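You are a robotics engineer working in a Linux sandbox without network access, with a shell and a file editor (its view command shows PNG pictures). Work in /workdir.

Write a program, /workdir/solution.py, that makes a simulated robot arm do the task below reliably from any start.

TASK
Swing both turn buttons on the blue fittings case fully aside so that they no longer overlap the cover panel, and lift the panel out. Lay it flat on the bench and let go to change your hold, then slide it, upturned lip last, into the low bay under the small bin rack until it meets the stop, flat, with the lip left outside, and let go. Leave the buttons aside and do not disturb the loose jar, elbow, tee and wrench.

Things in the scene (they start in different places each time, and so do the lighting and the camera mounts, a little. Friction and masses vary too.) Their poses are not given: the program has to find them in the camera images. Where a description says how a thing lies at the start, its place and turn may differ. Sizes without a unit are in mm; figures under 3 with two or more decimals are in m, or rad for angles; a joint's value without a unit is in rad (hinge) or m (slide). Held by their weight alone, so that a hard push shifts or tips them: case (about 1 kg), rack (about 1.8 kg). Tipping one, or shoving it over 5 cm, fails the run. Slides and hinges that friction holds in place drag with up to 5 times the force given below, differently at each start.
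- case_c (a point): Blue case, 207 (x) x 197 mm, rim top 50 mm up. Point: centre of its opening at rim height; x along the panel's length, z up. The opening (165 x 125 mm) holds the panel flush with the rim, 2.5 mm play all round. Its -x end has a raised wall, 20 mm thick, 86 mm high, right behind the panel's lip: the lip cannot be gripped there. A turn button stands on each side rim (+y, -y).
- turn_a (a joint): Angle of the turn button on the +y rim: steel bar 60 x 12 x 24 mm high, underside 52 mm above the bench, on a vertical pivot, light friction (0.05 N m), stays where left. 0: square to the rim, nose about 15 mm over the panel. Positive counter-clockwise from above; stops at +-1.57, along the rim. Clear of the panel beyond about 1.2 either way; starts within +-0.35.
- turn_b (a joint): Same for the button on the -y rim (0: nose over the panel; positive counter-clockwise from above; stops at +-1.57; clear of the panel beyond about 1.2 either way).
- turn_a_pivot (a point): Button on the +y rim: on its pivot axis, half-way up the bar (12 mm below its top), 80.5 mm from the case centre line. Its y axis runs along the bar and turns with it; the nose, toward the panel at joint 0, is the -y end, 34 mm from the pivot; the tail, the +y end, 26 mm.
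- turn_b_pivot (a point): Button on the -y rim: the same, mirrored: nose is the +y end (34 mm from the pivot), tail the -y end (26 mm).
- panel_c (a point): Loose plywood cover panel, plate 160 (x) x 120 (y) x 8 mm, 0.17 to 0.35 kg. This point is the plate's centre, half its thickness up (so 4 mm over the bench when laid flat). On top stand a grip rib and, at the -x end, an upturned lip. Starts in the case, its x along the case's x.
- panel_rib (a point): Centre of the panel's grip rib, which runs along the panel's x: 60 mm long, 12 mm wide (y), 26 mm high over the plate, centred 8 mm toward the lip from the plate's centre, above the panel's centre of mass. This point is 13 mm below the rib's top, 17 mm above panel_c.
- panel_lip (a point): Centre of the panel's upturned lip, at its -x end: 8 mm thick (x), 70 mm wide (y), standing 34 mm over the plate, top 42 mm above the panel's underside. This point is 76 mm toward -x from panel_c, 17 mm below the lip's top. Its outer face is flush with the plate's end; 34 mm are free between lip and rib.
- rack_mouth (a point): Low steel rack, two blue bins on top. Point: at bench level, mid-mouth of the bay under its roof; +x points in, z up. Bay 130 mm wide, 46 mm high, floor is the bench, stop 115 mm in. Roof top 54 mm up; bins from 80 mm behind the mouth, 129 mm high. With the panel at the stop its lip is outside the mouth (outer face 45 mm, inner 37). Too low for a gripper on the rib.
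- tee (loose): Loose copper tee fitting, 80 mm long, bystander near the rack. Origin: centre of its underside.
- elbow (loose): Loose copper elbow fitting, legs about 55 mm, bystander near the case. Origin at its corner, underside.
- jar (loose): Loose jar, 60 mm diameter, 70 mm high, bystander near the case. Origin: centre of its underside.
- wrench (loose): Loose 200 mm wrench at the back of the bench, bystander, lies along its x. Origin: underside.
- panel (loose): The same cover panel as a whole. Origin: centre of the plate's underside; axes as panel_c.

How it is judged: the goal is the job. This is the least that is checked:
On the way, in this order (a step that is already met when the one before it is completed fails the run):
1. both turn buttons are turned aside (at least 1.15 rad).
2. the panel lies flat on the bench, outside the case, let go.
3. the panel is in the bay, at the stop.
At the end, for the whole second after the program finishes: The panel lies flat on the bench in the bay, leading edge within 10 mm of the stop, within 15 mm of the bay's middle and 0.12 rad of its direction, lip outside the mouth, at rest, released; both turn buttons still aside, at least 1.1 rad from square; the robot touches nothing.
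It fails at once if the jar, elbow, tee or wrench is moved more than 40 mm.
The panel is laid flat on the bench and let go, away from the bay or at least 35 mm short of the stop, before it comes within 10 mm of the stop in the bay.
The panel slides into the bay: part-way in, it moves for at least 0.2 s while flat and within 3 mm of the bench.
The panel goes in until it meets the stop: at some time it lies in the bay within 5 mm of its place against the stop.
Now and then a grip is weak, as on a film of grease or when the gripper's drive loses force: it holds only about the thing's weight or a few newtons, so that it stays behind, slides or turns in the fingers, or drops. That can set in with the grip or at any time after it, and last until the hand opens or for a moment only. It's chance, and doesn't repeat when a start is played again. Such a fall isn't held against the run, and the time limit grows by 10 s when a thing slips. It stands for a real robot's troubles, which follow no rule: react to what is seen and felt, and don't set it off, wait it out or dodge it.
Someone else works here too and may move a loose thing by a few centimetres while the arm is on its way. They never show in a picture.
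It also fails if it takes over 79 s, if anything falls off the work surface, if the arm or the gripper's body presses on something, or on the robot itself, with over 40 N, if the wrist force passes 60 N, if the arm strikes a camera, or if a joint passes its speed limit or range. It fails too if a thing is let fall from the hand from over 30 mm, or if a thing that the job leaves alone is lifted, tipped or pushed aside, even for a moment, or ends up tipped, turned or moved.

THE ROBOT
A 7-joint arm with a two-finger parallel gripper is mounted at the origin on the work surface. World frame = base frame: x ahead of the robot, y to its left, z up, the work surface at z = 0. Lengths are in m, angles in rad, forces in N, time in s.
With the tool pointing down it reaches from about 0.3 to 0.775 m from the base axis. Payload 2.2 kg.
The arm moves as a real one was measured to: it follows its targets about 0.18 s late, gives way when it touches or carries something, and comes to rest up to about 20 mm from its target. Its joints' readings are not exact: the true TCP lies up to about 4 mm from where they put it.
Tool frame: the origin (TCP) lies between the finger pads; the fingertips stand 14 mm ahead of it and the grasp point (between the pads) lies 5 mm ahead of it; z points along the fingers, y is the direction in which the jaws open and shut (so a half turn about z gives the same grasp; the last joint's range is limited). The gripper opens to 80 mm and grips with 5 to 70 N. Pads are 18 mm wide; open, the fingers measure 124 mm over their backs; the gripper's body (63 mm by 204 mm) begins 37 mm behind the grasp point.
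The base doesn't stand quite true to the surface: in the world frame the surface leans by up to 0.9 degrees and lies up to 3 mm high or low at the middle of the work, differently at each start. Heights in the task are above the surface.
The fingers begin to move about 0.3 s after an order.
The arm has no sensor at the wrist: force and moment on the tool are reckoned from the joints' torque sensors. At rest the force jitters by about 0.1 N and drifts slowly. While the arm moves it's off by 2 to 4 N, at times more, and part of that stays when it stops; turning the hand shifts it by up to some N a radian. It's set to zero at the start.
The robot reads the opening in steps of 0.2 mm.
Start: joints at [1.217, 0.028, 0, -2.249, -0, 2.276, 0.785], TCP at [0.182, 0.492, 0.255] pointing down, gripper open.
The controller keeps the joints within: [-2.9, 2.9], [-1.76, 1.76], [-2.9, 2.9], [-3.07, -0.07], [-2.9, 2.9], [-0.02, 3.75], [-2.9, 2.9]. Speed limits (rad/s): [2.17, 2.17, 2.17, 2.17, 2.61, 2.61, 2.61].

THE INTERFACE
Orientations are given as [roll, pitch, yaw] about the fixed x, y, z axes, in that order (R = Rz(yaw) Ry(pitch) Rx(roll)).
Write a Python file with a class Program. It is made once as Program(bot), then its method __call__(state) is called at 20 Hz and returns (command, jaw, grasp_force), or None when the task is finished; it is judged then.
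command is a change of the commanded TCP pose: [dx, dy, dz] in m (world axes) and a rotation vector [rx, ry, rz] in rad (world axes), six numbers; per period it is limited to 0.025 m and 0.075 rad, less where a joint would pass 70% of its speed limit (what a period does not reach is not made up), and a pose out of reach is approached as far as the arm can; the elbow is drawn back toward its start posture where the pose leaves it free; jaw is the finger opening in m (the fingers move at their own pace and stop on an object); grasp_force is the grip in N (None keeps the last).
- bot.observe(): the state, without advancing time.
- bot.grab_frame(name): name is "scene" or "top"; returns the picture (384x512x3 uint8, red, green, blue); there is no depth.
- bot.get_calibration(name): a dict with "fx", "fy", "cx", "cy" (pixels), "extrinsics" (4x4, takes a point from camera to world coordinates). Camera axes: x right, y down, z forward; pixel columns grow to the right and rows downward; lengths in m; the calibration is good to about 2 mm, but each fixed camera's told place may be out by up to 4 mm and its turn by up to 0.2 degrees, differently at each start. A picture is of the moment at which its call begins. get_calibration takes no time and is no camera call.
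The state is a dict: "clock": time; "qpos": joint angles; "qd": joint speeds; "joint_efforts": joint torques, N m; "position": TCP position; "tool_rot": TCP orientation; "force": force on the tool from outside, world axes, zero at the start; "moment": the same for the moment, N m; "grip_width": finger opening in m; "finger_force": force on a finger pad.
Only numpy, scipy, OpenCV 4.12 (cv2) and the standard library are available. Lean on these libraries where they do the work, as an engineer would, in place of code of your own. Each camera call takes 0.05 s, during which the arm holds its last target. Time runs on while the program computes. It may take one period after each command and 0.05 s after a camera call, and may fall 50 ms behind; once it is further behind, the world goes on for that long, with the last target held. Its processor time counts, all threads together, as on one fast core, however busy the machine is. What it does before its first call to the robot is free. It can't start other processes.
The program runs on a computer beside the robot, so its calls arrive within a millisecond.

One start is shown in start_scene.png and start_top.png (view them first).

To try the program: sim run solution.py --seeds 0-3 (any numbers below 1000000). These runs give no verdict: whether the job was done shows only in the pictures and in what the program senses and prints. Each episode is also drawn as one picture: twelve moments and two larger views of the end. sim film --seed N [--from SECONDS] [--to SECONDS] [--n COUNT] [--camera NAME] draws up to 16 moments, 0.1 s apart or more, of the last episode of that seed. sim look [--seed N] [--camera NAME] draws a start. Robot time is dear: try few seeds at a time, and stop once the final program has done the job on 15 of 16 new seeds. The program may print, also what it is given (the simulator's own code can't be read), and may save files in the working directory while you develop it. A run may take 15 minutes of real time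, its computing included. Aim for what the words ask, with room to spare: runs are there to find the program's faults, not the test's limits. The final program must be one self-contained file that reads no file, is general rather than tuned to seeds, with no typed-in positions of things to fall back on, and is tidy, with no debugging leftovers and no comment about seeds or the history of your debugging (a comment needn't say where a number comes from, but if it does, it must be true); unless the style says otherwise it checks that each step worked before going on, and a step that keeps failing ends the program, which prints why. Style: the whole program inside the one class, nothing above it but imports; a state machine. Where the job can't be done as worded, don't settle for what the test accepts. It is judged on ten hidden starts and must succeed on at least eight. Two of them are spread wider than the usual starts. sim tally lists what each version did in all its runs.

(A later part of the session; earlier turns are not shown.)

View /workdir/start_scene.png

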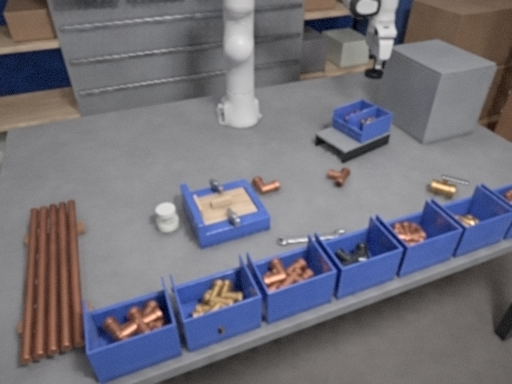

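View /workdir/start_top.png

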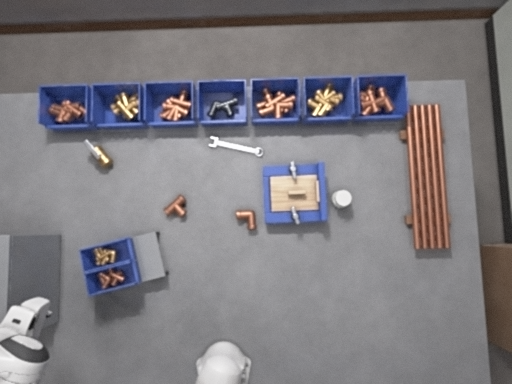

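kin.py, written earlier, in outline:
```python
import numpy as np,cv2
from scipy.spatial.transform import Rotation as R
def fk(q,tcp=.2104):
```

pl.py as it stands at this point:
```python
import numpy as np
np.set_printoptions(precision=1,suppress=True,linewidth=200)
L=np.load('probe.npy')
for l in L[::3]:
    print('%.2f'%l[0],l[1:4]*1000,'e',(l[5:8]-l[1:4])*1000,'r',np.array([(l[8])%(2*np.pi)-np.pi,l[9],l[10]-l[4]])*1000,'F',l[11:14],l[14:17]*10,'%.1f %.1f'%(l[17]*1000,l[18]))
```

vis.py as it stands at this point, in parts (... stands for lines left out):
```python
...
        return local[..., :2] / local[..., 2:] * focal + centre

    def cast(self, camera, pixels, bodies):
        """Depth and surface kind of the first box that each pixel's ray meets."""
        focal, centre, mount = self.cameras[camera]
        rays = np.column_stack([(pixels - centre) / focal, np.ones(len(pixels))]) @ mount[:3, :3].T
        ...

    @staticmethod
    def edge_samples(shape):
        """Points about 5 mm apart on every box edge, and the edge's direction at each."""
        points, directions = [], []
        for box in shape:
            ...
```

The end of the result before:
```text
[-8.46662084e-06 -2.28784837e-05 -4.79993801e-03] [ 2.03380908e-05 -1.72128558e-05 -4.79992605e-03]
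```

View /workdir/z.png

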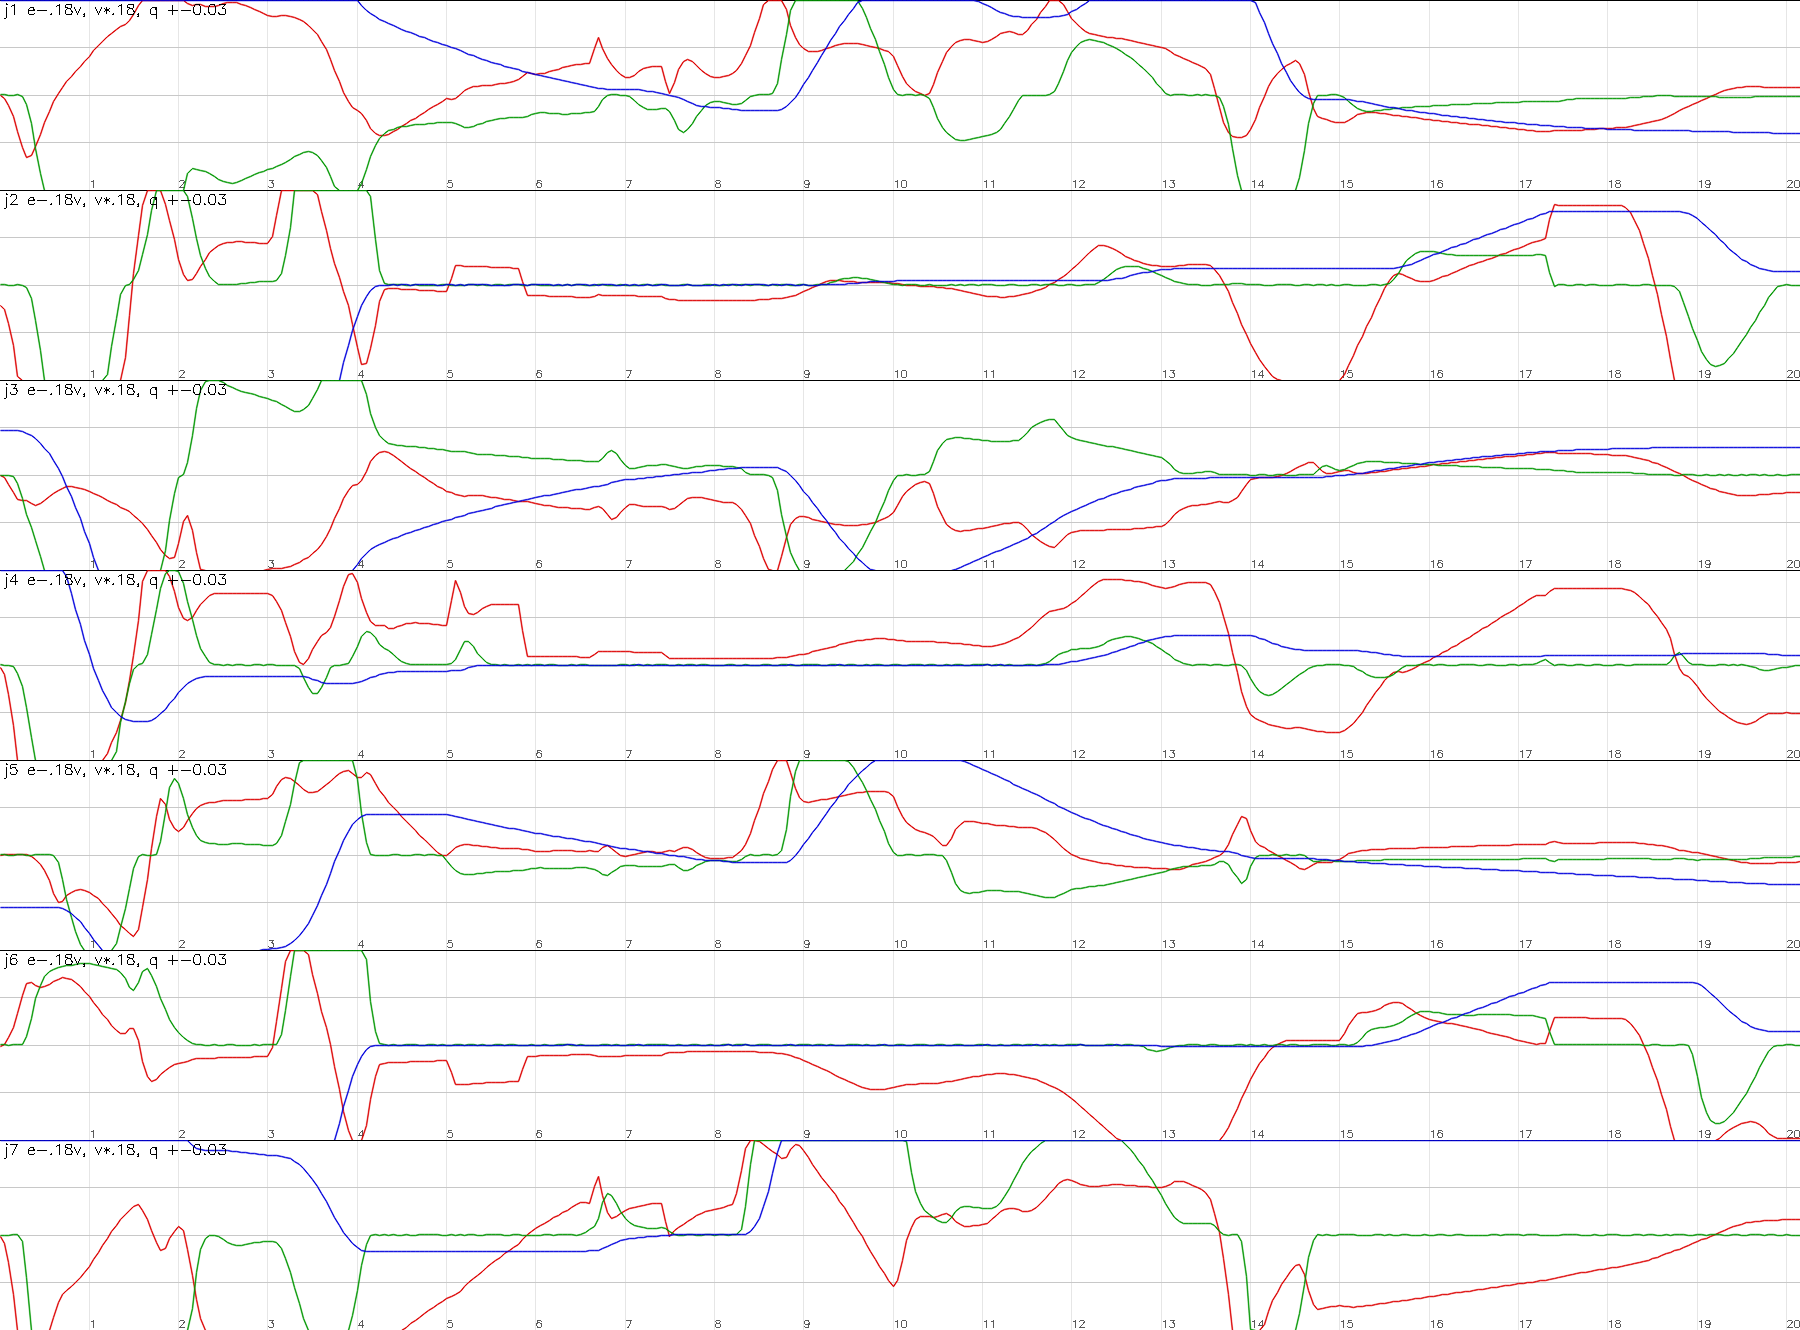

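```bash
cd /workdir; cat > solution.py <<'E'
from collections import Counter, deque

import cv2
import numpy as np
from scipy.ndimage import map_coordinates
from scipy.optimize import least_squares
from scipy.spatial.transform import Rotation


class Program:
    """Frees the cover panel of the fittings case and stows it in the bay under the bin rack.

    A state machine. Each state is a generator method that yields once per control period and
    returns the next state. When all goes well the order is

        survey, turn_button (twice), grip_rib, carry, lay_down, inspect, grip_lip, slide_in, inspect

    A step that fails lets go and falls back to inspect, which looks at how things lie and
    picks the step to go on with. Poses are 4x4 matrices; a thing's origin is on its underside.
    """

    PERIOD = 0.05
    LAG_PERIODS = 4          # how late the arm follows its target
    MAX_FAILURES = 4         # of any one step
    FINGERTIP = 0.014        # ahead of the TCP
    WRIST_LEVER = 0.168      # the force reading's error acts this far behind the TCP
    CELL = 0.004             # of the plan view
    GOOD_FIT = 0.55          # share of a model's edge points that the pictures must confirm

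    ASIDE = 1.38             # a button turned this far is well clear of the panel
    FULL_TURN = 1.55
    PANEL_AT_STOP = 0.035    # panel centre along the bay
    PANEL_AT_MOUTH = -0.080

    # Surface kinds, and the sign of each on the yellow-to-blue colour axis.
    GREY, BLUE, WOOD, DARK, ROBOT = range(5)
    TINT = np.array([0, 1, -1, 0, 0])

    # Shapes as boxes in mm: x from, x to, y from, y to, z from, z to, surface kind.
    CASE = [(-102.5, -82.5, -98.5, 98.5, 0, 86, BLUE), (82.5, 104.5, -98.5, 98.5, 0, 50, BLUE),
            (-82.5, 82.5, 62.5, 98.5, 0, 50, BLUE), (-82.5, 82.5, -98.5, -62.5, 0, 50, BLUE),
            (-82.5, 82.5, -62.5, 62.5, 0, 40, BLUE)]
    PANEL = [(-80, 80, -60, 60, 0, 8, WOOD), (-38, 22, -6, 6, 8, 34, WOOD),
             (-80, -72, -35, 35, 8, 42, WOOD)]
    BUTTON = [(-6, 6, -34, 26, 2, 26, GREY)]
    RACK = [(0, 237, 65, 76, 0, 46, DARK), (0, 237, -76, -65, 0, 46, DARK),
            (0, 237, -76, 76, 46, 54, GREY), (81, 228.5, -76.5, 76.5, 54, 129, BLUE)]
    HAND = [(-16, 16, -45, 45, -35, 19, ROBOT), (-40, 40, -110, 110, -110, -26, ROBOT),
            (-75, 75, -75, 75, -400, -100, ROBOT)]

    def __init__(self, bot):
        cv2.setNumThreads(1)
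        self.grid = np.stack(np.meshgrid(np.arange(0.05, 1.02, self.CELL),
                                         np.arange(-0.8, 0.8, self.CELL), indexing="ij"), -1)
        self.in_reach = np.linalg.norm(self.grid, axis=2) < 0.86
        self.bot = bot
        self.cameras = {}
        for name in ("top", "scene"):
            told = bot.get_calibration(name)
            self.cameras[name] = (np.array([told["fx"], told["fy"]]), np.array([told["cx"], told["cy"]]),
                                  np.array(told["extrinsics"]))
        self.pictures, self.tint, self.light = {}, {}, {}

        self.case = self.rack = self.panel = None
        self.case_shifts = self.rack_shifts = None
        self.buttons = {1: 0.0, -1: 0.0}        # angle of the button on the +y and on the -y rim
        self.hand_eye = np.zeros(3)             # from where a thing is seen to where the arm finds it
        self.hold = None                        # pose of the tool in the gripped panel's frame
        self.laid_down = False

        self.sense(bot.observe())
        self.goal = self.tool.copy()
        self.commanded = self.tool.copy()
        self.past_goals = deque([self.goal], self.LAG_PERIODS + 1)
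        self.trim = np.zeros(6)
        self.jaw, self.grip_force = 0.08, 20.0

        self.failures = Counter()
        self.current = self.survey
        self.running = self.current()

    def __call__(self, state):
        self.sense(state)
        while self.current:
            try:
                next(self.running)
                return self.servo(), self.jaw, self.grip_force
            except StopIteration as ended:
                self.current = ended.value
                self.running = self.current() if self.current else None
        return None

    # ------------------------------------------------------------------ states

    def survey(self):
        """Find the case and the rack from the start posture."""
        yield
        self.take_pictures()
        if not (self.find_case() and self.find_rack()):
            return self.failed("the case and the rack are not both to be seen", self.survey)
        self.panel = self.case @ self.pose(z=0.042)
        self.read_buttons()
        return self.next_step()

    def inspect(self):
        """Move the hand out of the cameras' way, see how things lie and decide what is next."""
        yield from self.stand_clear([self.panel, self.rack if self.laid_down else self.case])
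        self.take_pictures()
        if not (self.track_rack() or self.find_rack()):
            return self.failed("the rack is not to be seen")
        locked = min(map(abs, self.buttons.values())) < self.ASIDE
        if not self.track_case() and locked and not self.find_case():
            return self.failed("the case is not to be seen")
        if locked:
            self.panel = self.case @ self.pose(z=0.042)
        elif not self.find_panel():
            return self.failed("the panel is not to be seen")
        self.read_buttons()
        return self.next_step()

    def turn_button(self):
        """Grip a button over its pivot and twist it until it lies along the rim."""
        side = min(self.buttons, key=lambda s: (abs(self.buttons[s]) > self.ASIDE, -s))
        angle = self.buttons[side]
        ways = (1, -1) if abs(angle) < 0.6 else (np.sign(angle),)
        across = self.button_pose(side, angle) @ self.tips_at(0, 0.007, np.pi / 2)
        grip, turn = min(((across @ self.pose(yaw=flip), way * self.FULL_TURN - angle)
                          for flip in (0, np.pi) for way in ways),
                         key=lambda plan: self.wrist_strain(self.case @ plan[0], plan[1]))
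        self.jaw = 0.040
        yield from self.travel(self.backed_off(self.reach_for(self.case @ grip), 0.042))
        self.take_pictures()
        if not self.track_case():
            return self.failed("the case is not where it was")
        if not (yield from self.take_hold(self.reach_for(self.case @ grip), 0.012, 60)):
            return (yield from self.abandon("the fingers did not close on the button"))

        for step in np.diff(self.ramp(abs(turn) / 0.9), prepend=0):
            self.goal = self.goal @ self.pose(yaw=-turn * step)
            self.give_way()
            yield
        for _ in range(8):
            self.give_way()
            yield
        if not self.holds(0.012) or abs(self.difference(self.goal, self.tool)[5]) > 0.08:
            return (yield from self.abandon("the button did not turn with the hand"))
        self.buttons[side] = angle + turn
        pivot = self.tool[:2, 3]
        yield from self.let_go(0.030, 0.042)
        self.take_pictures()
        if self.track_case():
            self.hand_eye[:2] = np.clip(pivot - (self.case @ grip)[:2, 3], -0.007, 0.007)
        return self.next_step()

    def grip_rib(self):
        """Grip the panel by its rib, over its centre of mass."""
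        turn = self.yaw_of(np.linalg.inv(self.panel) @ self.rack)
        self.hold = min((self.tips_at(-0.008, 0.013, yaw) for yaw in (0, np.pi)),
                        key=lambda hold: self.wrist_strain(self.panel @ hold, turn))
        self.jaw = 0.040
        self.laid_down = False
        yield from self.travel(self.backed_off(self.reach_for(self.panel @ self.hold), 0.044))
        self.take_pictures()
        if not (self.track_panel() and self.track_rack()):
            return self.failed("the panel or the rack is not where it was")
        if not (yield from self.take_hold(self.reach_for(self.panel @ self.hold), 0.012, 60)):
            return (yield from self.abandon("the fingers did not close on the rib"))
        return self.carry

    def carry(self):
        """Lift the panel clear of the case and bring it in front of the bay."""
        def lost():
            return self.width < 0.006

        def caught():
            return unloaded - self.force[2] > 12

        unloaded = self.force[2]
        height = self.case[2, 3] + 0.100
        lift = self.pose(z=max(height - self.panel[2, 3], 0.04))
        stopped = yield from self.move(lift @ self.goal, 0.06, lambda: lost() or caught())
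        if stopped and not lost():
            yield from self.move(self.reach_for(self.panel @ self.hold), 0.05,
                                 lambda: self.force[2] > unloaded + 4)
            return (yield from self.abandon("the panel is caught"))
        over = self.lay_spot()
        over[2, 3] = height
        if stopped or (yield from self.move(self.reach_for(over @ self.hold), 0.22, lost)):
            self.panel = self.tool @ np.linalg.inv(self.hold)
            return (yield from self.abandon("the panel slipped out of the fingers"))
        return self.lay_down

    def lay_down(self):
        """Lower the panel until the bench is felt to carry it, and let go."""
        self.panel = self.lay_spot()
        down = self.reach_for(self.panel @ self.hold)
        yield from self.move(self.backed_off(down, 0.022), 0.10)
        yield from self.settle(0.003, 0.6)
        touched = yield from self.feel_down(0.040)
        if not (touched and self.holds(0.012)):
            return (yield from self.abandon("the panel was not felt to meet the bench"))
        self.hand_eye[2] += np.clip(self.tool[2, 3] - down[2, 3], -0.003, 0.003)
        self.laid_down = True
        yield from self.let_go(0.040, 0.050)
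        return self.inspect

    def grip_lip(self):
        """Grip the lip across its thickness, one finger between lip and rib."""
        self.hold = min((self.tips_at(-0.076, 0.020, yaw) for yaw in (np.pi / 2, -np.pi / 2)),
                        key=lambda hold: self.wrist_strain(self.panel @ hold, 0))
        self.jaw = 0.026
        yield from self.travel(self.backed_off(self.reach_for(self.panel @ self.hold), 0.042))
        self.take_pictures()
        if not self.track_panel():
            return self.failed("the panel is not where it was")
        if not (yield from self.take_hold(self.reach_for(self.panel @ self.hold), 0.008, 40)):
            return (yield from self.abandon("the fingers did not close on the lip"))
        return self.slide_in

    def slide_in(self):
        """Line the panel up with the bay by sight, then slide it along the bench to the stop."""
        for attempt in range(4):
            self.take_pictures()
            if not (self.track_panel() and self.track_rack()):
                return (yield from self.abandon("the panel or the rack was lost from sight"))
            self.hold = np.linalg.inv(self.panel) @ self.tool
            depth, aside, skew = self.panel_in(self.rack)
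            lined_up = abs(aside + 0.08 * skew) < 0.0015 and abs(skew) < 0.02
            if lined_up or depth > self.PANEL_AT_MOUTH + 0.005 or attempt == 3:
                break
            yield from self.move(self.in_bay(min(depth + 0.005, self.PANEL_AT_MOUTH - 0.012)), 0.03)
            yield from self.settle(0.001, 0.8)

        free = self.force.copy()

        def blocked():
            return (free - self.force) @ self.rack[:3, 0] > 12

        for end, speed in ((self.PANEL_AT_MOUTH + 0.010, 0.025), (self.PANEL_AT_STOP - 0.010, 0.06),
                           (self.PANEL_AT_STOP + 0.003, 0.015)):
            if depth < end and (yield from self.move(self.in_bay(end), speed, blocked, eased=False)):
                break
        else:
            yield from self.settle(0.001, 0.6, blocked)
        self.panel = self.tool @ np.linalg.inv(self.hold)
        self.failures["pushes"] += 1
        self.relax()
        yield from self.let_go(0.024, 0.050)
        return self.inspect

    # ------------------------------------------------------------- transitions

    def next_step(self):
        """The state that takes the job on from how things lie now; None when it is done."""
        if min(map(abs, self.buttons.values())) < self.ASIDE:
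            return self.turn_button
        depth, aside, skew = self.panel_in(self.rack)
        near_mouth = depth > self.PANEL_AT_MOUTH - 0.09 and abs(aside) < 0.06 and abs(skew) < 0.5
        if not (self.laid_down and near_mouth and self.panel[2, 2] > 0.998):
            return self.grip_rib
        if abs(depth - self.PANEL_AT_STOP) < 0.0035 and abs(aside) < 0.010 and abs(skew) < 0.09:
            print("Done: the panel lies at the stop and both buttons are aside.")
            return None
        if self.failures["pushes"] >= self.MAX_FAILURES:
            print("Giving up: the panel will not go in as far as the stop.")
            return None
        return self.grip_lip

    def failed(self, reason, retry=None):
        """Count a failure of the current step: the state to retry from, or None after too many."""
        step = self.current.__name__
        self.failures[step] += 1
        if self.failures[step] >= self.MAX_FAILURES:
            print(f"Giving up: {step} keeps failing, {reason}.")
            return None
        print(f"{step}: {reason}; trying again.")
        return retry or self.inspect

    def abandon(self, reason):
        """Let go, back away and count the failure."""
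        self.relax()
        yield from self.let_go(max(self.width + 0.008, 0.026), 0.045)
        return self.failed(reason)

    # ---------------------------------------------------------------- planning

    def panel_in(self, frame):
        """The panel's x, y and yaw in another thing's frame."""
        relative = np.linalg.inv(frame) @ self.panel
        return relative[0, 3], relative[1, 3], self.yaw_of(relative)

    def button_pose(self, side, angle):
        """A button in the case's frame, origin at rim height."""
        return self.pose(0, side * 0.0805, 0.050, angle + (np.pi if side < 0 else 0))

    def tips_at(self, x, z, yaw):
        """Pose of the downward tool in a thing's frame, given by where its fingertips are."""
        return self.pose(x, 0, z + self.FINGERTIP, yaw, roll=np.pi)

    def reach_for(self, seen):
        return self.pose(*self.hand_eye) @ seen

    def backed_off(self, tool, distance):
        return tool @ self.pose(z=-distance)

    def lay_spot(self):
        return self.rack @ self.pose(self.PANEL_AT_MOUTH - 0.020)

    def in_bay(self, depth):
        """Tool pose that puts the held panel on the bay's centre line, at its present height."""
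        panel = self.rack @ self.pose(depth)
        panel[2, 3] = self.panel[2, 3]
        return panel @ self.hold

    def wrist_angle(self, tool):
        """About what the last joint reads with the tool pointing down in this pose."""
        angle = np.arctan2(tool[1, 3], tool[0, 3]) - self.yaw_of(tool) + np.pi / 4
        return (angle + np.pi) % (2 * np.pi) - np.pi

    def wrist_strain(self, tool, turn):
        """How far the last joint gets from mid-range in a turn that starts at this pose."""
        angle = self.wrist_angle(tool)
        return max(abs(angle), abs(angle - turn))

    # ------------------------------------------------------------------ motion

    def sense(self, state):
        self.tool = self.pose(*state["position"], *state["tool_rot"][::-1])
        self.force, self.moment = np.array(state["force"]), np.array(state["moment"])
        self.width, self.pad_force = state["grip_width"], state["finger_force"]

    def servo(self):
        """The command that tracks the goal; a PI loop takes out the joints' stiction and sag."""
        self.past_goals.append(self.goal)
        error = self.difference(self.past_goals[0], self.tool)
        pace = self.difference(self.goal, self.past_goals[0])
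        error[:3] /= 1 + (np.linalg.norm(pace[:3]) / 0.03) ** 2
        error[3:] /= 1 + (np.linalg.norm(pace[3:]) / 0.10) ** 2
        limit = np.repeat([0.03, 0.12], 3)
        self.trim = np.clip(self.trim + 4.5 * self.PERIOD * error, -limit, limit)
        command = self.difference(self.displaced(self.goal, self.trim + 0.5 * error), self.commanded)
        command /= max(1, np.linalg.norm(command[:3]) / 0.024, np.linalg.norm(command[3:]) / 0.074)
        self.commanded = self.displaced(self.commanded, command)
        return command

    def ramp(self, seconds, eased=True):
        """Progress from 0 to 1, one value per period."""
        count = max(int(np.ceil(seconds / self.PERIOD)), 4)
        share = np.arange(1, count + 1) / count
        return share * share * (3 - 2 * share) if eased else share

    def move(self, target, speed, until=lambda: False, eased=True):
        """Move in a straight line at this mean speed. Returns whether `until` cut it short."""
        start, way = self.goal, self.difference(target, self.goal)
        seconds = max(np.linalg.norm(way[:3]) / speed, np.linalg.norm(way[3:]) / min(8 * speed, 0.7))
        for share in self.ramp(seconds, eased):
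            if until():
                return True
            self.goal = self.displaced(start, way * share)
            yield
        return False

    def travel(self, target):
        """Swing the empty hand about the base to a pose, high enough to pass over things."""
        start, end = (np.array([np.hypot(*p[:2, 3]), np.arctan2(p[1, 3], p[0, 3]), p[2, 3],
                                self.wrist_angle(p), *self.lean_of(p)]) for p in (self.goal, target))
        distance = np.linalg.norm(target[:3, 3] - self.goal[:3, 3])
        spin = max(abs(end[3] - start[3]), abs(end[1] - end[3] - start[1] + start[3]))
        top = max(start[2], end[2], 0.125 if distance > 0.1 else 0)
        for share in self.ramp(max(0.3 + distance / 0.32, spin / 0.9)):
            radius, bearing, _, wrist, *lean = start + share * (end - start)
            z = top + (start[2] - top) * (1 - share) ** 6 + (end[2] - top) * share ** 6
            upright = self.pose(radius * np.cos(bearing), radius * np.sin(bearing), z,
                                bearing - wrist + np.pi / 4, roll=np.pi)
            self.goal = self.displaced(upright, np.array([0, 0, 0, *lean]))
            yield
        yield from self.settle(0.005, 0.6)

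    def settle(self, tolerance, seconds, until=lambda: False):
        """Wait, no longer than given, for the tool to reach the goal."""
        for _ in range(round(seconds / self.PERIOD)):
            error = self.difference(self.goal, self.tool)
            if until() or np.linalg.norm(error * [1, 1, 0.5, 0.05, 0.05, 0.15]) < tolerance:
                return
            yield

    def stand_clear(self, things):
        """Go to the nearest place on a ring about the base from which the hand hides nothing."""
        ring = [(0.12 * np.cos(a), 0.12 * np.sin(a), 0) for a in np.arange(0, 2 * np.pi, 0.4)]
        points = np.vstack([thing[:3, 3] + np.array(ring + [(0, 0, 0)]) for thing in things])
        wrist = np.clip(self.wrist_angle(self.goal), 0.2, 1.2)
        places = [self.pose(yaw=bearing) @ self.pose(0.42, 0, 0.19, np.pi / 4 - wrist, roll=np.pi)
                  for bearing in np.arange(-1.0, 1.01, 0.1)]
        yield from self.travel(min(places, key=lambda place: (
            sum(self.hidden(camera, points, place) for camera in self.cameras),
            np.linalg.norm(place[:3, 3] - self.tool[:3, 3]))))

    def relax(self):
        """Stop pressing: take the present pose as the goal."""
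        self.goal = self.tool
        self.past_goals.extend([self.goal] * self.LAG_PERIODS)
        self.trim *= 0.5

    def side_force(self):
        """Level force on the fingers, with the error from the arm's large joints taken out."""
        return self.force[:2] + np.array([self.moment[1], -self.moment[0]]) / self.WRIST_LEVER

    def give_way(self):
        """Let the goal drift with the side force, so that the hand does not drag the case."""
        push = self.side_force() - self.side_force_free
        push -= np.clip(push, -0.7, 0.7)
        self.goal = self.pose(*np.clip(push * 0.0001, -0.0005, 0.0005)) @ self.goal

    def holds(self, thickness):
        return abs(self.width - thickness) < 0.0025

    def take_hold(self, grip, thickness, force):
        """Lower the open fingers round a bar and close them. Returns whether it is held."""
        height = (self.goal[:3, 3] - grip[:3, 3]) @ -grip[:3, 2]
        yield from self.move(self.backed_off(grip, height), 0.08)
        yield from self.settle(0.0025, 0.8)
        if not (yield from self.move(grip, 0.045, lambda: self.pad_force > 0.5)):
            yield from self.settle(0.0015, 0.7, lambda: self.pad_force > 0.5)
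        if self.pad_force > 0.5:
            height = (self.tool[:3, 3] - grip[:3, 3]) @ -grip[:3, 2]
            if height > 0.008:
                return False
            yield from self.move(self.backed_off(grip, height + 0.003), 0.03)
            yield from self.settle(0.001, 0.6)
        self.side_force_free = self.side_force()
        self.jaw, self.grip_force = 0.0, force
        widths = deque(maxlen=4)
        for period in range(30):
            yield
            self.give_way()
            widths.append(self.width)
            if period > 10 and np.ptp(widths) < 0.0003:
                break
        return self.holds(thickness)

    def feel_down(self, distance):
        """Creep down until the load is felt to rest on something. Returns whether it does."""
        hanging = deque([self.force[2]], 12)
        touched = False
        for _ in range(round(distance / 0.001)):
            self.goal = self.pose(z=-0.001) @ self.goal
            yield
            touched = self.force[2] - np.median(hanging) > 5
            if touched:
                break
            hanging.append(self.force[2])
        self.relax()
        return touched

    def let_go(self, opening, clearance):
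        """Open the fingers, wait until they have, and draw the hand back."""
        self.jaw = opening
        for _ in range(30):
            yield
            if self.width > opening - 0.004:
                break
        yield from self.move(self.backed_off(self.goal, clearance), 0.07)
        yield from self.settle(0.005, 0.4)

    # ------------------------------------------------------------ seeing things

    def case_parts(self):
        """The case with its buttons, and with the panel for as long as that lies in it."""
        parts = [(self.CASE, np.eye(4))]
        parts += [(self.BUTTON, self.button_pose(*button)) for button in self.buttons.items()]
        if self.panel is None or np.linalg.norm(self.panel_in(self.case)[:2]) < 0.02:
            parts.append((self.PANEL, self.pose(z=0.042)))
        return parts

    def find_case(self):
        """Search the bench for a blue frame round a plywood plate."""
        blue, wood, _ = self.plan_view(0.05)
        centre = self.search(blue - wood, [(115, 110, -0.5), (103, 98, 1), (81, 61, -1)], np.pi)
        case, shifts, quality = self.best_fit(
            self.case_parts(), [centre @ self.pose(yaw=yaw) for yaw in (0, np.pi)])
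        if quality > self.GOOD_FIT:
            self.case, self.case_shifts = case, shifts
        return quality > self.GOOD_FIT

    def find_rack(self):
        """Search the bench for the square of two filled bins, then for the way the bay faces."""
        blue, brass, copper = self.plan_view(0.115)
        away = np.linalg.norm(self.grid - self.case[:2, 3], axis=2) > 0.15
        bins = self.search((blue + 0.4 * (brass + copper)) * away, [(105, 105, -1), (80, 80, 1)], np.pi / 2)
        rack, shifts, quality = self.best_fit(
            [(self.RACK, np.eye(4))],
            [bins @ self.pose(yaw=quarter * np.pi / 2) @ self.pose(-0.148) for quarter in range(4)])
        if quality > self.GOOD_FIT:
            self.rack, self.rack_shifts = rack, shifts
        return quality > self.GOOD_FIT

    def find_panel(self):
        """Find the panel, flat or tilted: where it should be, or else anywhere on the bench."""
        def fit(guess, tilt):
            return self.fit([(self.PANEL, np.eye(4))], guess, [0.05, 0.05, 0.03, 0.3, tilt, tilt],
                            self.around_panel(), self.shifts_near(guess), reaches=(6, 4, 2))

        panel, _, quality = fit(self.pose(*self.panel[:3, 3], self.yaw_of(self.panel)), 0)
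        if quality < 0.85:
            fits = []
            for height in (0.01, 0.05):
                centre = self.search(self.plan_view(height)[1], [(95, 75, -0.5), (80, 60, 1)], np.pi)
                fits += [fit(centre @ self.pose(z=height, yaw=yaw), 0.3) for yaw in (0, np.pi)]
            panel, _, quality = fit(max(fits, key=lambda result: result[2])[0], 0.3)
            if panel[2, 2] > 0.998:
                panel, _, quality = fit(self.pose(*panel[:3, 3], self.yaw_of(panel)), 0)
        if quality > self.GOOD_FIT:
            self.panel = panel
        return quality > self.GOOD_FIT

    def around_panel(self):
        buttons = [(self.BUTTON, self.case @ self.button_pose(*button)) for button in self.buttons.items()]
        return [(self.CASE, self.case), (self.RACK, self.rack)] + buttons

    def shifts_near(self, pose):
        to_case, to_rack = (np.linalg.norm(thing[:2, 3] - pose[:2, 3]) for thing in (self.case, self.rack))
        return self.case_shifts if to_case < to_rack else self.rack_shifts

    def track(self, parts, last, shifts, others=()):
        """Follow a thing that may have slid a few centimetres. None if it is not there."""
        corners = self.apply(last, self.edge_samples(parts[0][0])[0][::10])
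        cameras = ("scene",) if self.hidden("top", corners, self.tool) > 0.1 else ("top", "scene")

        def fit(guess, reaches):
            return self.fit(parts, guess, [0.05, 0.05, 0, 0.3, 0, 0], others, shifts, cameras, reaches)

        pose, _, quality = fit(last, (3, 2))
        if quality < 0.7:
            pose, _, quality = fit(last, (12, 8, 4, 2))
        return pose if quality > self.GOOD_FIT else None

    def track_case(self):
        parts = self.case_parts()
        case = self.track(parts, self.case, self.case_shifts)
        if case is not None:
            if parts[-1][0] is self.PANEL:
                self.panel = case @ np.linalg.inv(self.case) @ self.panel
            self.case = case
        return case is not None

    def track_rack(self):
        """Check the rack's place; the first, unhindered view of it stands unless it has moved."""
        rack = self.track([(self.RACK, np.eye(4))], self.rack, self.rack_shifts, [(self.PANEL, self.panel)])
        if rack is not None and np.linalg.norm(rack[:2, 3] - self.rack[:2, 3]) > 0.002:
            self.rack = rack
        return rack is not None

    def track_panel(self):
        panel = self.track([(self.PANEL, np.eye(4))], self.panel, self.shifts_near(self.panel),
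                           self.around_panel())
        if panel is not None:
            self.panel = panel
        return panel is not None

    def read_buttons(self):
        """Read the angle of each button in plain view: the line through its pivot with least colour."""
        angles = np.linspace(-1.57, 1.57, 63)
        bar = np.array([(x, y, 0.022) for x in (-0.003, 0, 0.003) for y in np.linspace(-0.031, 0.023, 19)])
        for side in self.buttons:
            points = np.array([self.apply(self.case @ self.button_pose(side, a), bar) for a in angles])
            pixels = self.project("top", points)
            over_pivot = self.cast("top", pixels.mean((0, 1))[None], [(self.PANEL, self.panel)])[1]
            if self.hidden("top", points[:, 0], self.tool) or over_pivot == self.WOOD:
                continue
            tint = map_coordinates(self.tint["top"], [pixels[..., 1], pixels[..., 0]], order=1)
            behind = self.cast("top", pixels.reshape(-1, 2), [(self.CASE, self.case), (self.PANEL, self.panel)])
            on_blue = behind[1].reshape(tint.shape) == self.BLUE
            self.buttons[side] = angles[np.argmin(np.mean(tint, axis=1, where=on_blue))]

    # ------------------------------------------------------------------ vision

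    def take_pictures(self):
        """Grab both pictures, balanced so that the bench is mid-grey."""
        for camera in self.cameras:
            picture = self.bot.grab_frame(camera).astype(np.float32)
            picture *= 128 / np.median(picture[100:300:4, 100:400:4], axis=(0, 1))
            self.pictures[camera] = picture
            self.tint[camera] = picture @ np.float32([-0.5, -0.5, 1])
            self.light[camera] = cv2.cvtColor(picture, cv2.COLOR_RGB2GRAY)

    def plan_view(self, height):
        """Blue, yellow (plywood or brass) and copper masks of the top picture on a level plane."""
        points = np.dstack([self.grid, np.full(self.grid.shape[:2], height)])
        view = cv2.remap(self.pictures["top"], self.project("top", points).astype(np.float32),
                         None, cv2.INTER_LINEAR)
        hue, saturation, value = cv2.split(cv2.cvtColor(view, cv2.COLOR_RGB2HSV))
        return [((saturation * value > 17) & (hue >= low) & (hue < high)).astype(np.float32)
                for low, high in ((200, 260), (25, 60), (0, 25))]

    def search(self, image, patches, turn_range):
        """Best level pose in a plan view of nested rectangles (half sizes in mm, weight)."""
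        ticks = np.arange(-40, 41) * self.CELL * 1000
        x, y = np.meshgrid(ticks, ticks, indexing="ij")
        best_score, best = -np.inf, None
        for yaw in np.arange(0, turn_range, 0.1):
            u, v = x * np.cos(yaw) + y * np.sin(yaw), y * np.cos(yaw) - x * np.sin(yaw)
            pattern = np.zeros(x.shape, np.float32)
            for half_x, half_y, weight in patches:
                pattern[(abs(u) < half_x) & (abs(v) < half_y)] = weight
            score = cv2.filter2D(image, -1, pattern, borderType=cv2.BORDER_CONSTANT) * self.in_reach
            cell = np.unravel_index(score.argmax(), score.shape)
            if score[cell] > best_score:
                best_score, best = score[cell], self.pose(*self.grid[cell], yaw=yaw)
        return best

    def best_fit(self, parts, guesses):
        """Fit a thing that stands on the bench from each guess, and refine the best."""
        spread = [0.05, 0.05, 0.003, 0.3, 0, 0]
        best = max((self.fit(parts, guess, spread, reaches=(5, 3)) for guess in guesses),
                   key=lambda result: result[2])[0]
        best[2, 3] = 0
        return self.fit(parts, best, spread)

    def fit(self, parts, guess, spread, others=(), shifts=None, cameras=("top", "scene"), reaches=(5, 3, 2)):
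        """Refine a pose on picture edges, looking for them within each of `reaches` pixels in turn.

        spread says how far x, y, z, yaw, pitch and roll may be from the guess. Each camera's
        mounting error is taken up by a pixel shift, which is fitted unless it is given.
        Returns the pose, the shifts and the share of expected edge points that agree with it.
        """
        others = list(others) + [(self.HAND, self.tool)]
        samples = [(*self.edge_samples(shape), place) for shape, place in parts]
        edges = (np.vstack([self.apply(place, points) for points, _, place in samples]),
                 np.vstack([directions @ place[:3, :3].T for _, directions, place in samples]))
        scale = np.concatenate([spread, np.full(2 * len(cameras), 0.0 if shifts else 1.0)])
        free = scale > 0

        def unpack(unknowns):
            values = np.zeros(len(scale))
            values[free] = unknowns * scale[free]
            return guess @ self.pose(*values[:6]), shifts or dict(zip(cameras, values[6:].reshape(-1, 2)))

        def misses(unknowns):
            pose, shift = unpack(unknowns)
            return np.concatenate([
                ((self.project(camera, self.apply(pose, local)) + shift[camera] - target) * normal).sum(1)
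                for camera, (local, normal, target, _) in zip(cameras, matches)])

        def residuals(unknowns):
            # The prior is split into many small terms, so that the robust loss leaves it quadratic.
            return np.concatenate([misses(unknowns), np.tile(unknowns / 8, 64)])

        unknowns = np.zeros(free.sum())
        for reach in reaches:
            pose, shift = unpack(unknowns)
            bodies = [(shape, pose @ place) for shape, place in parts] + others
            matches = [self.match_edges(camera, edges, pose, bodies, shift[camera], reach)
                       for camera in cameras]
            unknowns = least_squares(residuals, unknowns, loss="soft_l1", f_scale=0.4,
                                     max_nfev=12, ftol=1e-3).x
        expected = max(sum(match[3] for match in matches), 20)
        return *unpack(unknowns), np.sum(abs(misses(unknowns)) < 0.8) / expected

    def match_edges(self, camera, edges, pose, bodies, shift, reach):
        """Pair a model's visible colour edges with the edges in one picture.

        Returns the model points, their normals and matches in the picture, and how many were sought.
        """
        local, along = edges
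        world = self.apply(pose, local)
        pixels = self.project(camera, world)
        tangent = self.project(camera, self.apply(pose, local + 0.001 * along)) - pixels
        normal = tangent[:, ::-1] * [1, -1] / (np.linalg.norm(tangent, axis=1, keepdims=True) + 1e-12)
        mount = self.cameras[camera][2]
        seen = (world - mount[:3, 3]) @ mount[:3, 2] < self.cast(camera, pixels, bodies)[0] + 0.001
        local, pixels, normal = local[seen], pixels[seen], normal[seen]
        beside = np.vstack([pixels + step * normal for step in (-1.8, -0.1, 0.1, 1.8)])
        far_before, before, after, far_after = np.split(self.cast(camera, beside, bodies)[1], 4)
        usable = ((before != after) & (before == far_before) & (after == far_after)
                  & (before != self.ROBOT) & (after != self.ROBOT))
        local, pixels, normal, before, after = (a[usable] for a in (local, pixels, normal, before, after))

        steps = np.arange(-reach - 1, reach + 1.01, 0.25)
        lines = (pixels + shift)[:, None] + steps[:, None] * normal[:, None]
        tint, light = (map_coordinates(image[camera], [lines[..., 1], lines[..., 0]], order=1)
                       for image in (self.tint, self.light))
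        tint_sign = np.sign(self.TINT[after] - self.TINT[before])[:, None]
        light_sign = np.where(before == self.DARK, 1, -1)[:, None]
        profile = np.where(tint_sign != 0, tint * tint_sign, light * light_sign)
        rise, steps = profile[:, 8:] - profile[:, :-8], steps[4:-4]
        peak, strength = steps[rise.argmax(1)], rise.max(1)
        weight = np.maximum(rise - 0.7 * strength[:, None], 1e-6) * (abs(steps - peak[:, None]) < 1.6)
        target = pixels + shift + (weight @ steps / weight.sum(1))[:, None] * normal
        found = (strength > 5) & (abs(peak) < reach)
        return local[found], normal[found], target[found], len(found)

    def project(self, camera, points):
        focal, centre, mount = self.cameras[camera]
        local = (points - mount[:3, 3]) @ mount[:3, :3]
        return local[..., :2] / local[..., 2:] * focal + centre

    def cast(self, camera, pixels, bodies):
        """Depth and surface kind of the first box that each pixel's ray meets."""
        focal, centre, mount = self.cameras[camera]
        rays = np.column_stack([(pixels - centre) / focal, np.ones(len(pixels))]) @ mount[:3, :3].T
        depth, kind = np.full(len(rays), np.inf), np.full(len(rays), self.GREY)
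        for shape, pose in bodies:
            eye = (mount[:3, 3] - pose[:3, 3]) @ pose[:3, :3]
            slope = 1 / (pose[:3, :3].T @ rays.T + 1e-12)
            for box in shape:
                low, high = ((np.array(box[i:6:2]) / 1000 - eye)[:, None] * slope for i in (0, 1))
                near, far = np.minimum(low, high).max(0), np.maximum(low, high).min(0)
                hit = (near < far) & (near < depth)
                depth[hit], kind[hit] = near[hit], box[6]
        return depth, kind

    def hidden(self, camera, points, tool):
        """Share of the points that the hand, in this pose, hides from a camera."""
        mount = self.cameras[camera][2]
        depth = self.cast(camera, self.project(camera, points), [(self.HAND, tool)])[0]
        return np.mean(depth < (points - mount[:3, 3]) @ mount[:3, 2])

    # ---------------------------------------------------------------- geometry

    @staticmethod
    def edge_samples(shape):
        """Points about 5 mm apart on every box edge, and the edge's direction at each."""
        points, directions = [], []
        for box in shape:
            spans = np.reshape(box[:6], (3, 2)) / 1000
            for axis, (low, high) in enumerate(spans):
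                ticks = list(spans)
                ticks[axis] = np.linspace(low, high, max(3, round((high - low) / 0.005) + 1))[1:-1]
                grid = np.stack(np.meshgrid(*ticks), -1).reshape(-1, 3)
                points.append(grid)
                directions.append(np.tile(np.eye(3)[axis], (len(grid), 1)))
        return np.vstack(points), np.vstack(directions)

    @staticmethod
    def pose(x=0.0, y=0.0, z=0.0, yaw=0.0, pitch=0.0, roll=0.0):
        matrix = np.eye(4)
        matrix[:3, :3] = Rotation.from_euler("xyz", [roll, pitch, yaw]).as_matrix()
        matrix[:3, 3] = x, y, z
        return matrix

    @staticmethod
    def apply(pose, points):
        return points @ pose[:3, :3].T + pose[:3, 3]

    @staticmethod
    def yaw_of(pose):
        return np.arctan2(pose[1, 0], pose[0, 0])

    def lean_of(self, tool):
        """Rotation vector from pointing straight down to this tool pose."""
        return self.difference(tool, self.pose(yaw=self.yaw_of(tool), roll=np.pi))[3:]

    @staticmethod
    def difference(target, start):
        """Shift and rotation vector, in world axes, from one pose to another."""
        turn = Rotation.from_matrix(target[:3, :3] @ start[:3, :3].T).as_rotvec()
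        return np.concatenate([target[:3, 3] - start[:3, 3], turn])

    @staticmethod
    def displaced(pose, change):
        moved = pose.copy()
        moved[:3, 3] += change[:3]
        moved[:3, :3] = Rotation.from_rotvec(change[3:]).as_matrix() @ pose[:3, :3]
        return moved
E
cat > dbgtail.py <<'E'

import pickle,time
np.set_printoptions(precision=1,suppress=True,linewidth=200)
Base=Program
class Program(Base):
    def __init__(s,bot):
        super().__init__(bot); s.log=[]; s.shots=[]; s.last=None; s.t=0; s.txt=[]
        s.name='data/r_%.5f'%s.cameras['top'][2][0,3]; print(s.name)
    def f(s,T): return None if T is None else '%s %.3f t%.2f'%(T[:3,3]*1000,s.yaw_of(T),np.arccos(min(1,abs(T[2,2]))))
    def take_pictures(s):
        super().take_pictures(); s.shots.append(dict(t=s.t,pics={c:p.astype(np.float16) for c,p in s.pictures.items()},**{k:getattr(s,k) for k in('tool','case','rack','panel','case_shifts','rack_shifts','laid_down')},buttons=dict(s.buttons),state=s.current.__name__))
    def fit(s,parts,*a,**k):
        r=super().fit(parts,*a,**k); s.txt.append('%.1f fit %s %s q%.2f'%(s.t,{5:'case',3:'panel',4:'rack'}[len(parts[0][0])],s.f(r[0]),r[2])); return r
    def next_step(s):
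        r=super().next_step(); print('%.1f'%s.t,'->',r and r.__name__,'btn %.2f %.2f'%tuple(s.buttons.values()),'he',s.hand_eye*1000,'rel',np.array(s.panel_in(s.rack))*1000,'case',s.f(s.case),'rack',s.f(s.rack)); return r
    def __call__(s,st):
        s.t=st['clock']; r=super().__call__(st)
        s.log.append(np.r_[s.t,s.tool[:3,3],s.difference(s.past_goals[0],s.tool),s.force,s.moment,s.side_force(),s.width,s.pad_force,s.trim,st['joint_efforts'][6],st['qpos']])
        if s.running is not s.last: s.last=s.running; s.txt.append('%.1f STATE %s'%(s.t,s.current and s.current.__name__))
        if r is None or len(s.log)%400==0:
            open(s.name+'.txt','w').write('\n'.join(s.txt)+'\n'); np.save(s.name+'.npy',s.log)
        if r is None: pickle.dump((s.cameras,s.shots),open(s.name+'.pkl','wb'))
        return r
E
cat > pl.py <<'E'
import sys;from kin import *
L=np.load('data/r_0.%s.npy'%sys.argv[1])
if len(sys.argv)>2:L=L[(L[:,0]>float(sys.argv[2]))&(L[:,0]<float(sys.argv[3]))]
plot(L[:,0],[('z-100, width*2, pad',[L[:,3]*1000-100,L[:,18]*2000,L[:,19]],100),('err',L[:,4:7].T*1000,8),('rot err',L[:,7:10].T,.04),('F',L[:,10:13].T,20),('side',L[:,16:18].T,12),('trim',L[:,20:23].T*1000,30),('tau7, rot trim*4',[L[:,26],*L[:,23:26].T*4],.5)],'z.png')
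E
cat solution.py dbgtail.py > dev.py; time sim run dev.py --seeds 0; cat data/r_0.43841.txt; python3 pl.py 43841
```

View /workdir/z.png

```text
seed 0: ran (73.44 s, 0.44 s of it while the program computed)
  peaks (forces smoothed over 0.04 s; joint_speed as a share of its limit): {'wrist_N': 7.29, 'joint_speed': 0.52}
  printed:
    data/r_0.43841
    0.1 -> turn_button btn 0.05 0.00 he [0. 0. 0.] rel [-437.3 -162.1  451.3] case [ 529.7 -177.5    5. ] 1.773 t0.00 rack [480.5 286.2   9. ] 1.321 t0.00
    10.0 -> turn_button btn 1.55 0.00 he [ 3.1 -3.2  0. ] rel [-433.6 -157.1  477.3] case [ 525.8 -172.8    5. ] 1.799 t0.00 rack [480.5 286.2   9. ] 1.321 t0.00
    18.9 -> grip_rib btn 1.55 1.55 he [1.8 1.5 0. ] rel [-459.1 -174.6  809.5] case [ 536.4 -201.8    5. ] 2.131 t0.00 rack [480.5 286.2   9. ] 1.321 t0.00
    30.1 -> turn_button btn 1.37 0.61 he [ 1.8  1.5 -2.6] rel [-99.2   2.4  -1.2] case [ 538.4 -200.4    5. ] 2.132 t0.00 rack [480.5 286.2   9. ] 1.321 t0.00
    38.6 -> turn_button btn 1.55 0.61 he [ 1.9  1.5 -2.6] rel [-99.2   2.4  -1.2] case [ 533.9 -199.4    5. ] 2.186 t0.00 rack [480.5 286.2   9. ] 1.321 t0.00
    47.5 -> grip_lip btn 1.55 1.55 he [-2.6  5.2 -2.6] rel [-99.2   2.4  -1.2] case [ 562.3 -223.7    5. ] 2.629 t0.00 rack [480.5 286.2   9. ] 1.321 t0.00
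    63.3 -> turn_button btn 1.52 0.61 he [-2.6  5.2 -2.6] rel [34.9 -3.8 -7.5] case [ 563.1 -223.2    5. ] 2.623 t0.00 rack [480.3 292.4   9. ] 1.306 t0.00
    Done: the panel lies at the stop and both buttons are aside.
    72.0 -> None btn 1.52 1.55 he [-7.   4.4 -2.6] rel [34.9 -3.8 -7.5] case [ 594.7 -231.8    5. ] 3.031 t0.00 rack [480.3 292.4   9. ] 1.306 t0.00
seed 0 drawn, picture: /workdir/pics/film_18_0.png
1 run
0.0 STATE survey
0.1 fit case [ 529.6 -177.6    5. ] 1.773 t0.00 q0.79
0.1 fit case [ 526.6 -174.5    6.1] -1.368 t0.00 q0.66
0.1 fit case [ 529.7 -177.5    5. ] 1.773 t0.00 q0.79
0.1 fit rack [480.2 286.4   8.8] 1.322 t0.00 q0.84
0.1 fit rack [666.3 396.6   6.7] 2.886 t0.00 q0.46
0.1 fit rack [556.4 586.8   6.7] -1.825 t0.00 q0.63
0.1 fit rack [365.7 476.5   6.6] -0.259 t0.00 q0.48
0.1 fit rack [480.5 286.2   9. ] 1.321 t0.00 q0.85
0.1 STATE turn_button
3.3 fit case [ 529.7 -177.8    5. ] 1.772 t0.00 q0.75
10.0 fit case [ 525.8 -172.8    5. ] 1.799 t0.00 q0.80
10.0 STATE turn_button
12.0 fit case [ 525.7 -173.3    5. ] 1.803 t0.00 q0.80
18.9 fit case [ 532.3 -172.     5. ] 1.734 t0.00 q0.15
18.9 fit case [ 536.4 -201.8    5. ] 2.131 t0.00 q0.70
18.9 STATE grip_rib
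20.2 fit panel [ 536.4 -199.    47. ] 2.136 t0.00 q0.85
20.2 fit rack [480.2 286.1   9. ] 1.319 t0.00 q0.81
22.5 STATE carry
25.4 STATE lay_down
28.9 STATE inspect
30.1 fit rack [480.4 286.1   9. ] 1.320 t0.00 q0.83
30.1 fit case [ 538.4 -200.4    5. ] 2.132 t0.00 q0.75
30.1 fit panel [453.7 190.7  10.2] 1.320 t0.00 q0.88
30.1 STATE turn_button
33.2 fit case [ 537.3 -201.1    5. ] 2.147 t0.00 q0.59
33.2 fit case [ 537.2 -201.3    5. ] 2.147 t0.00 q0.59
38.6 fit case [ 534.  -199.3    5. ] 2.186 t0.00 q0.57
38.6 fit case [ 533.9 -199.4    5. ] 2.186 t0.00 q0.59
38.6 STATE turn_button
41.2 fit case [ 534.3 -199.3    5. ] 2.188 t0.00 q0.64
41.2 fit case [ 534.3 -199.3    5. ] 2.187 t0.00 q0.64
47.5 fit case [ 539.4 -201.8    5. ] 2.176 t0.00 q0.15
47.5 fit case [ 562.3 -223.7    5. ] 2.629 t0.00 q0.57
47.5 STATE grip_lip
50.9 fit panel [451.3 191.3  10.2] 1.322 t0.00 q0.82
54.1 fit panel [449.3 196.6  10.2] 1.351 t0.00 q0.89
54.1 fit rack [480.4 285.8   9. ] 1.320 t0.00 q0.82
54.1 STATE slide_in
55.2 fit panel [453.1 198.9  10.2] 1.328 t0.00 q0.92
55.2 fit rack [480.3 286.3   9. ] 1.321 t0.00 q0.87
56.3 fit panel [456.  196.7  10.2] 1.319 t0.00 q0.95
56.3 fit rack [480.4 286.2   9. ] 1.321 t0.00 q0.83
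61.7 STATE inspect
63.3 fit rack [480.3 292.4   9. ] 1.306 t0.00 q0.77
63.3 fit case [ 563.1 -223.2    5. ] 2.623 t0.00 q0.72
63.3 fit panel [493.1 325.1  11.6] 1.298 t0.00 q0.86
63.3 STATE turn_button
65.5 fit case [ 561.6 -224.8    5. ] 2.638 t0.00 q0.58
65.5 fit case [ 561.8 -224.9    5. ] 2.637 t0.00 q0.60
72.0 fit case [ 566.5 -224.5    5. ] 2.597 t0.00 q0.19
72.0 fit case [ 594.7 -231.8    5. ] 3.031 t0.00 q0.66
72.0 STATE None

real	1m25.341s
user	0m0.027s
sys	0m0.005s
```

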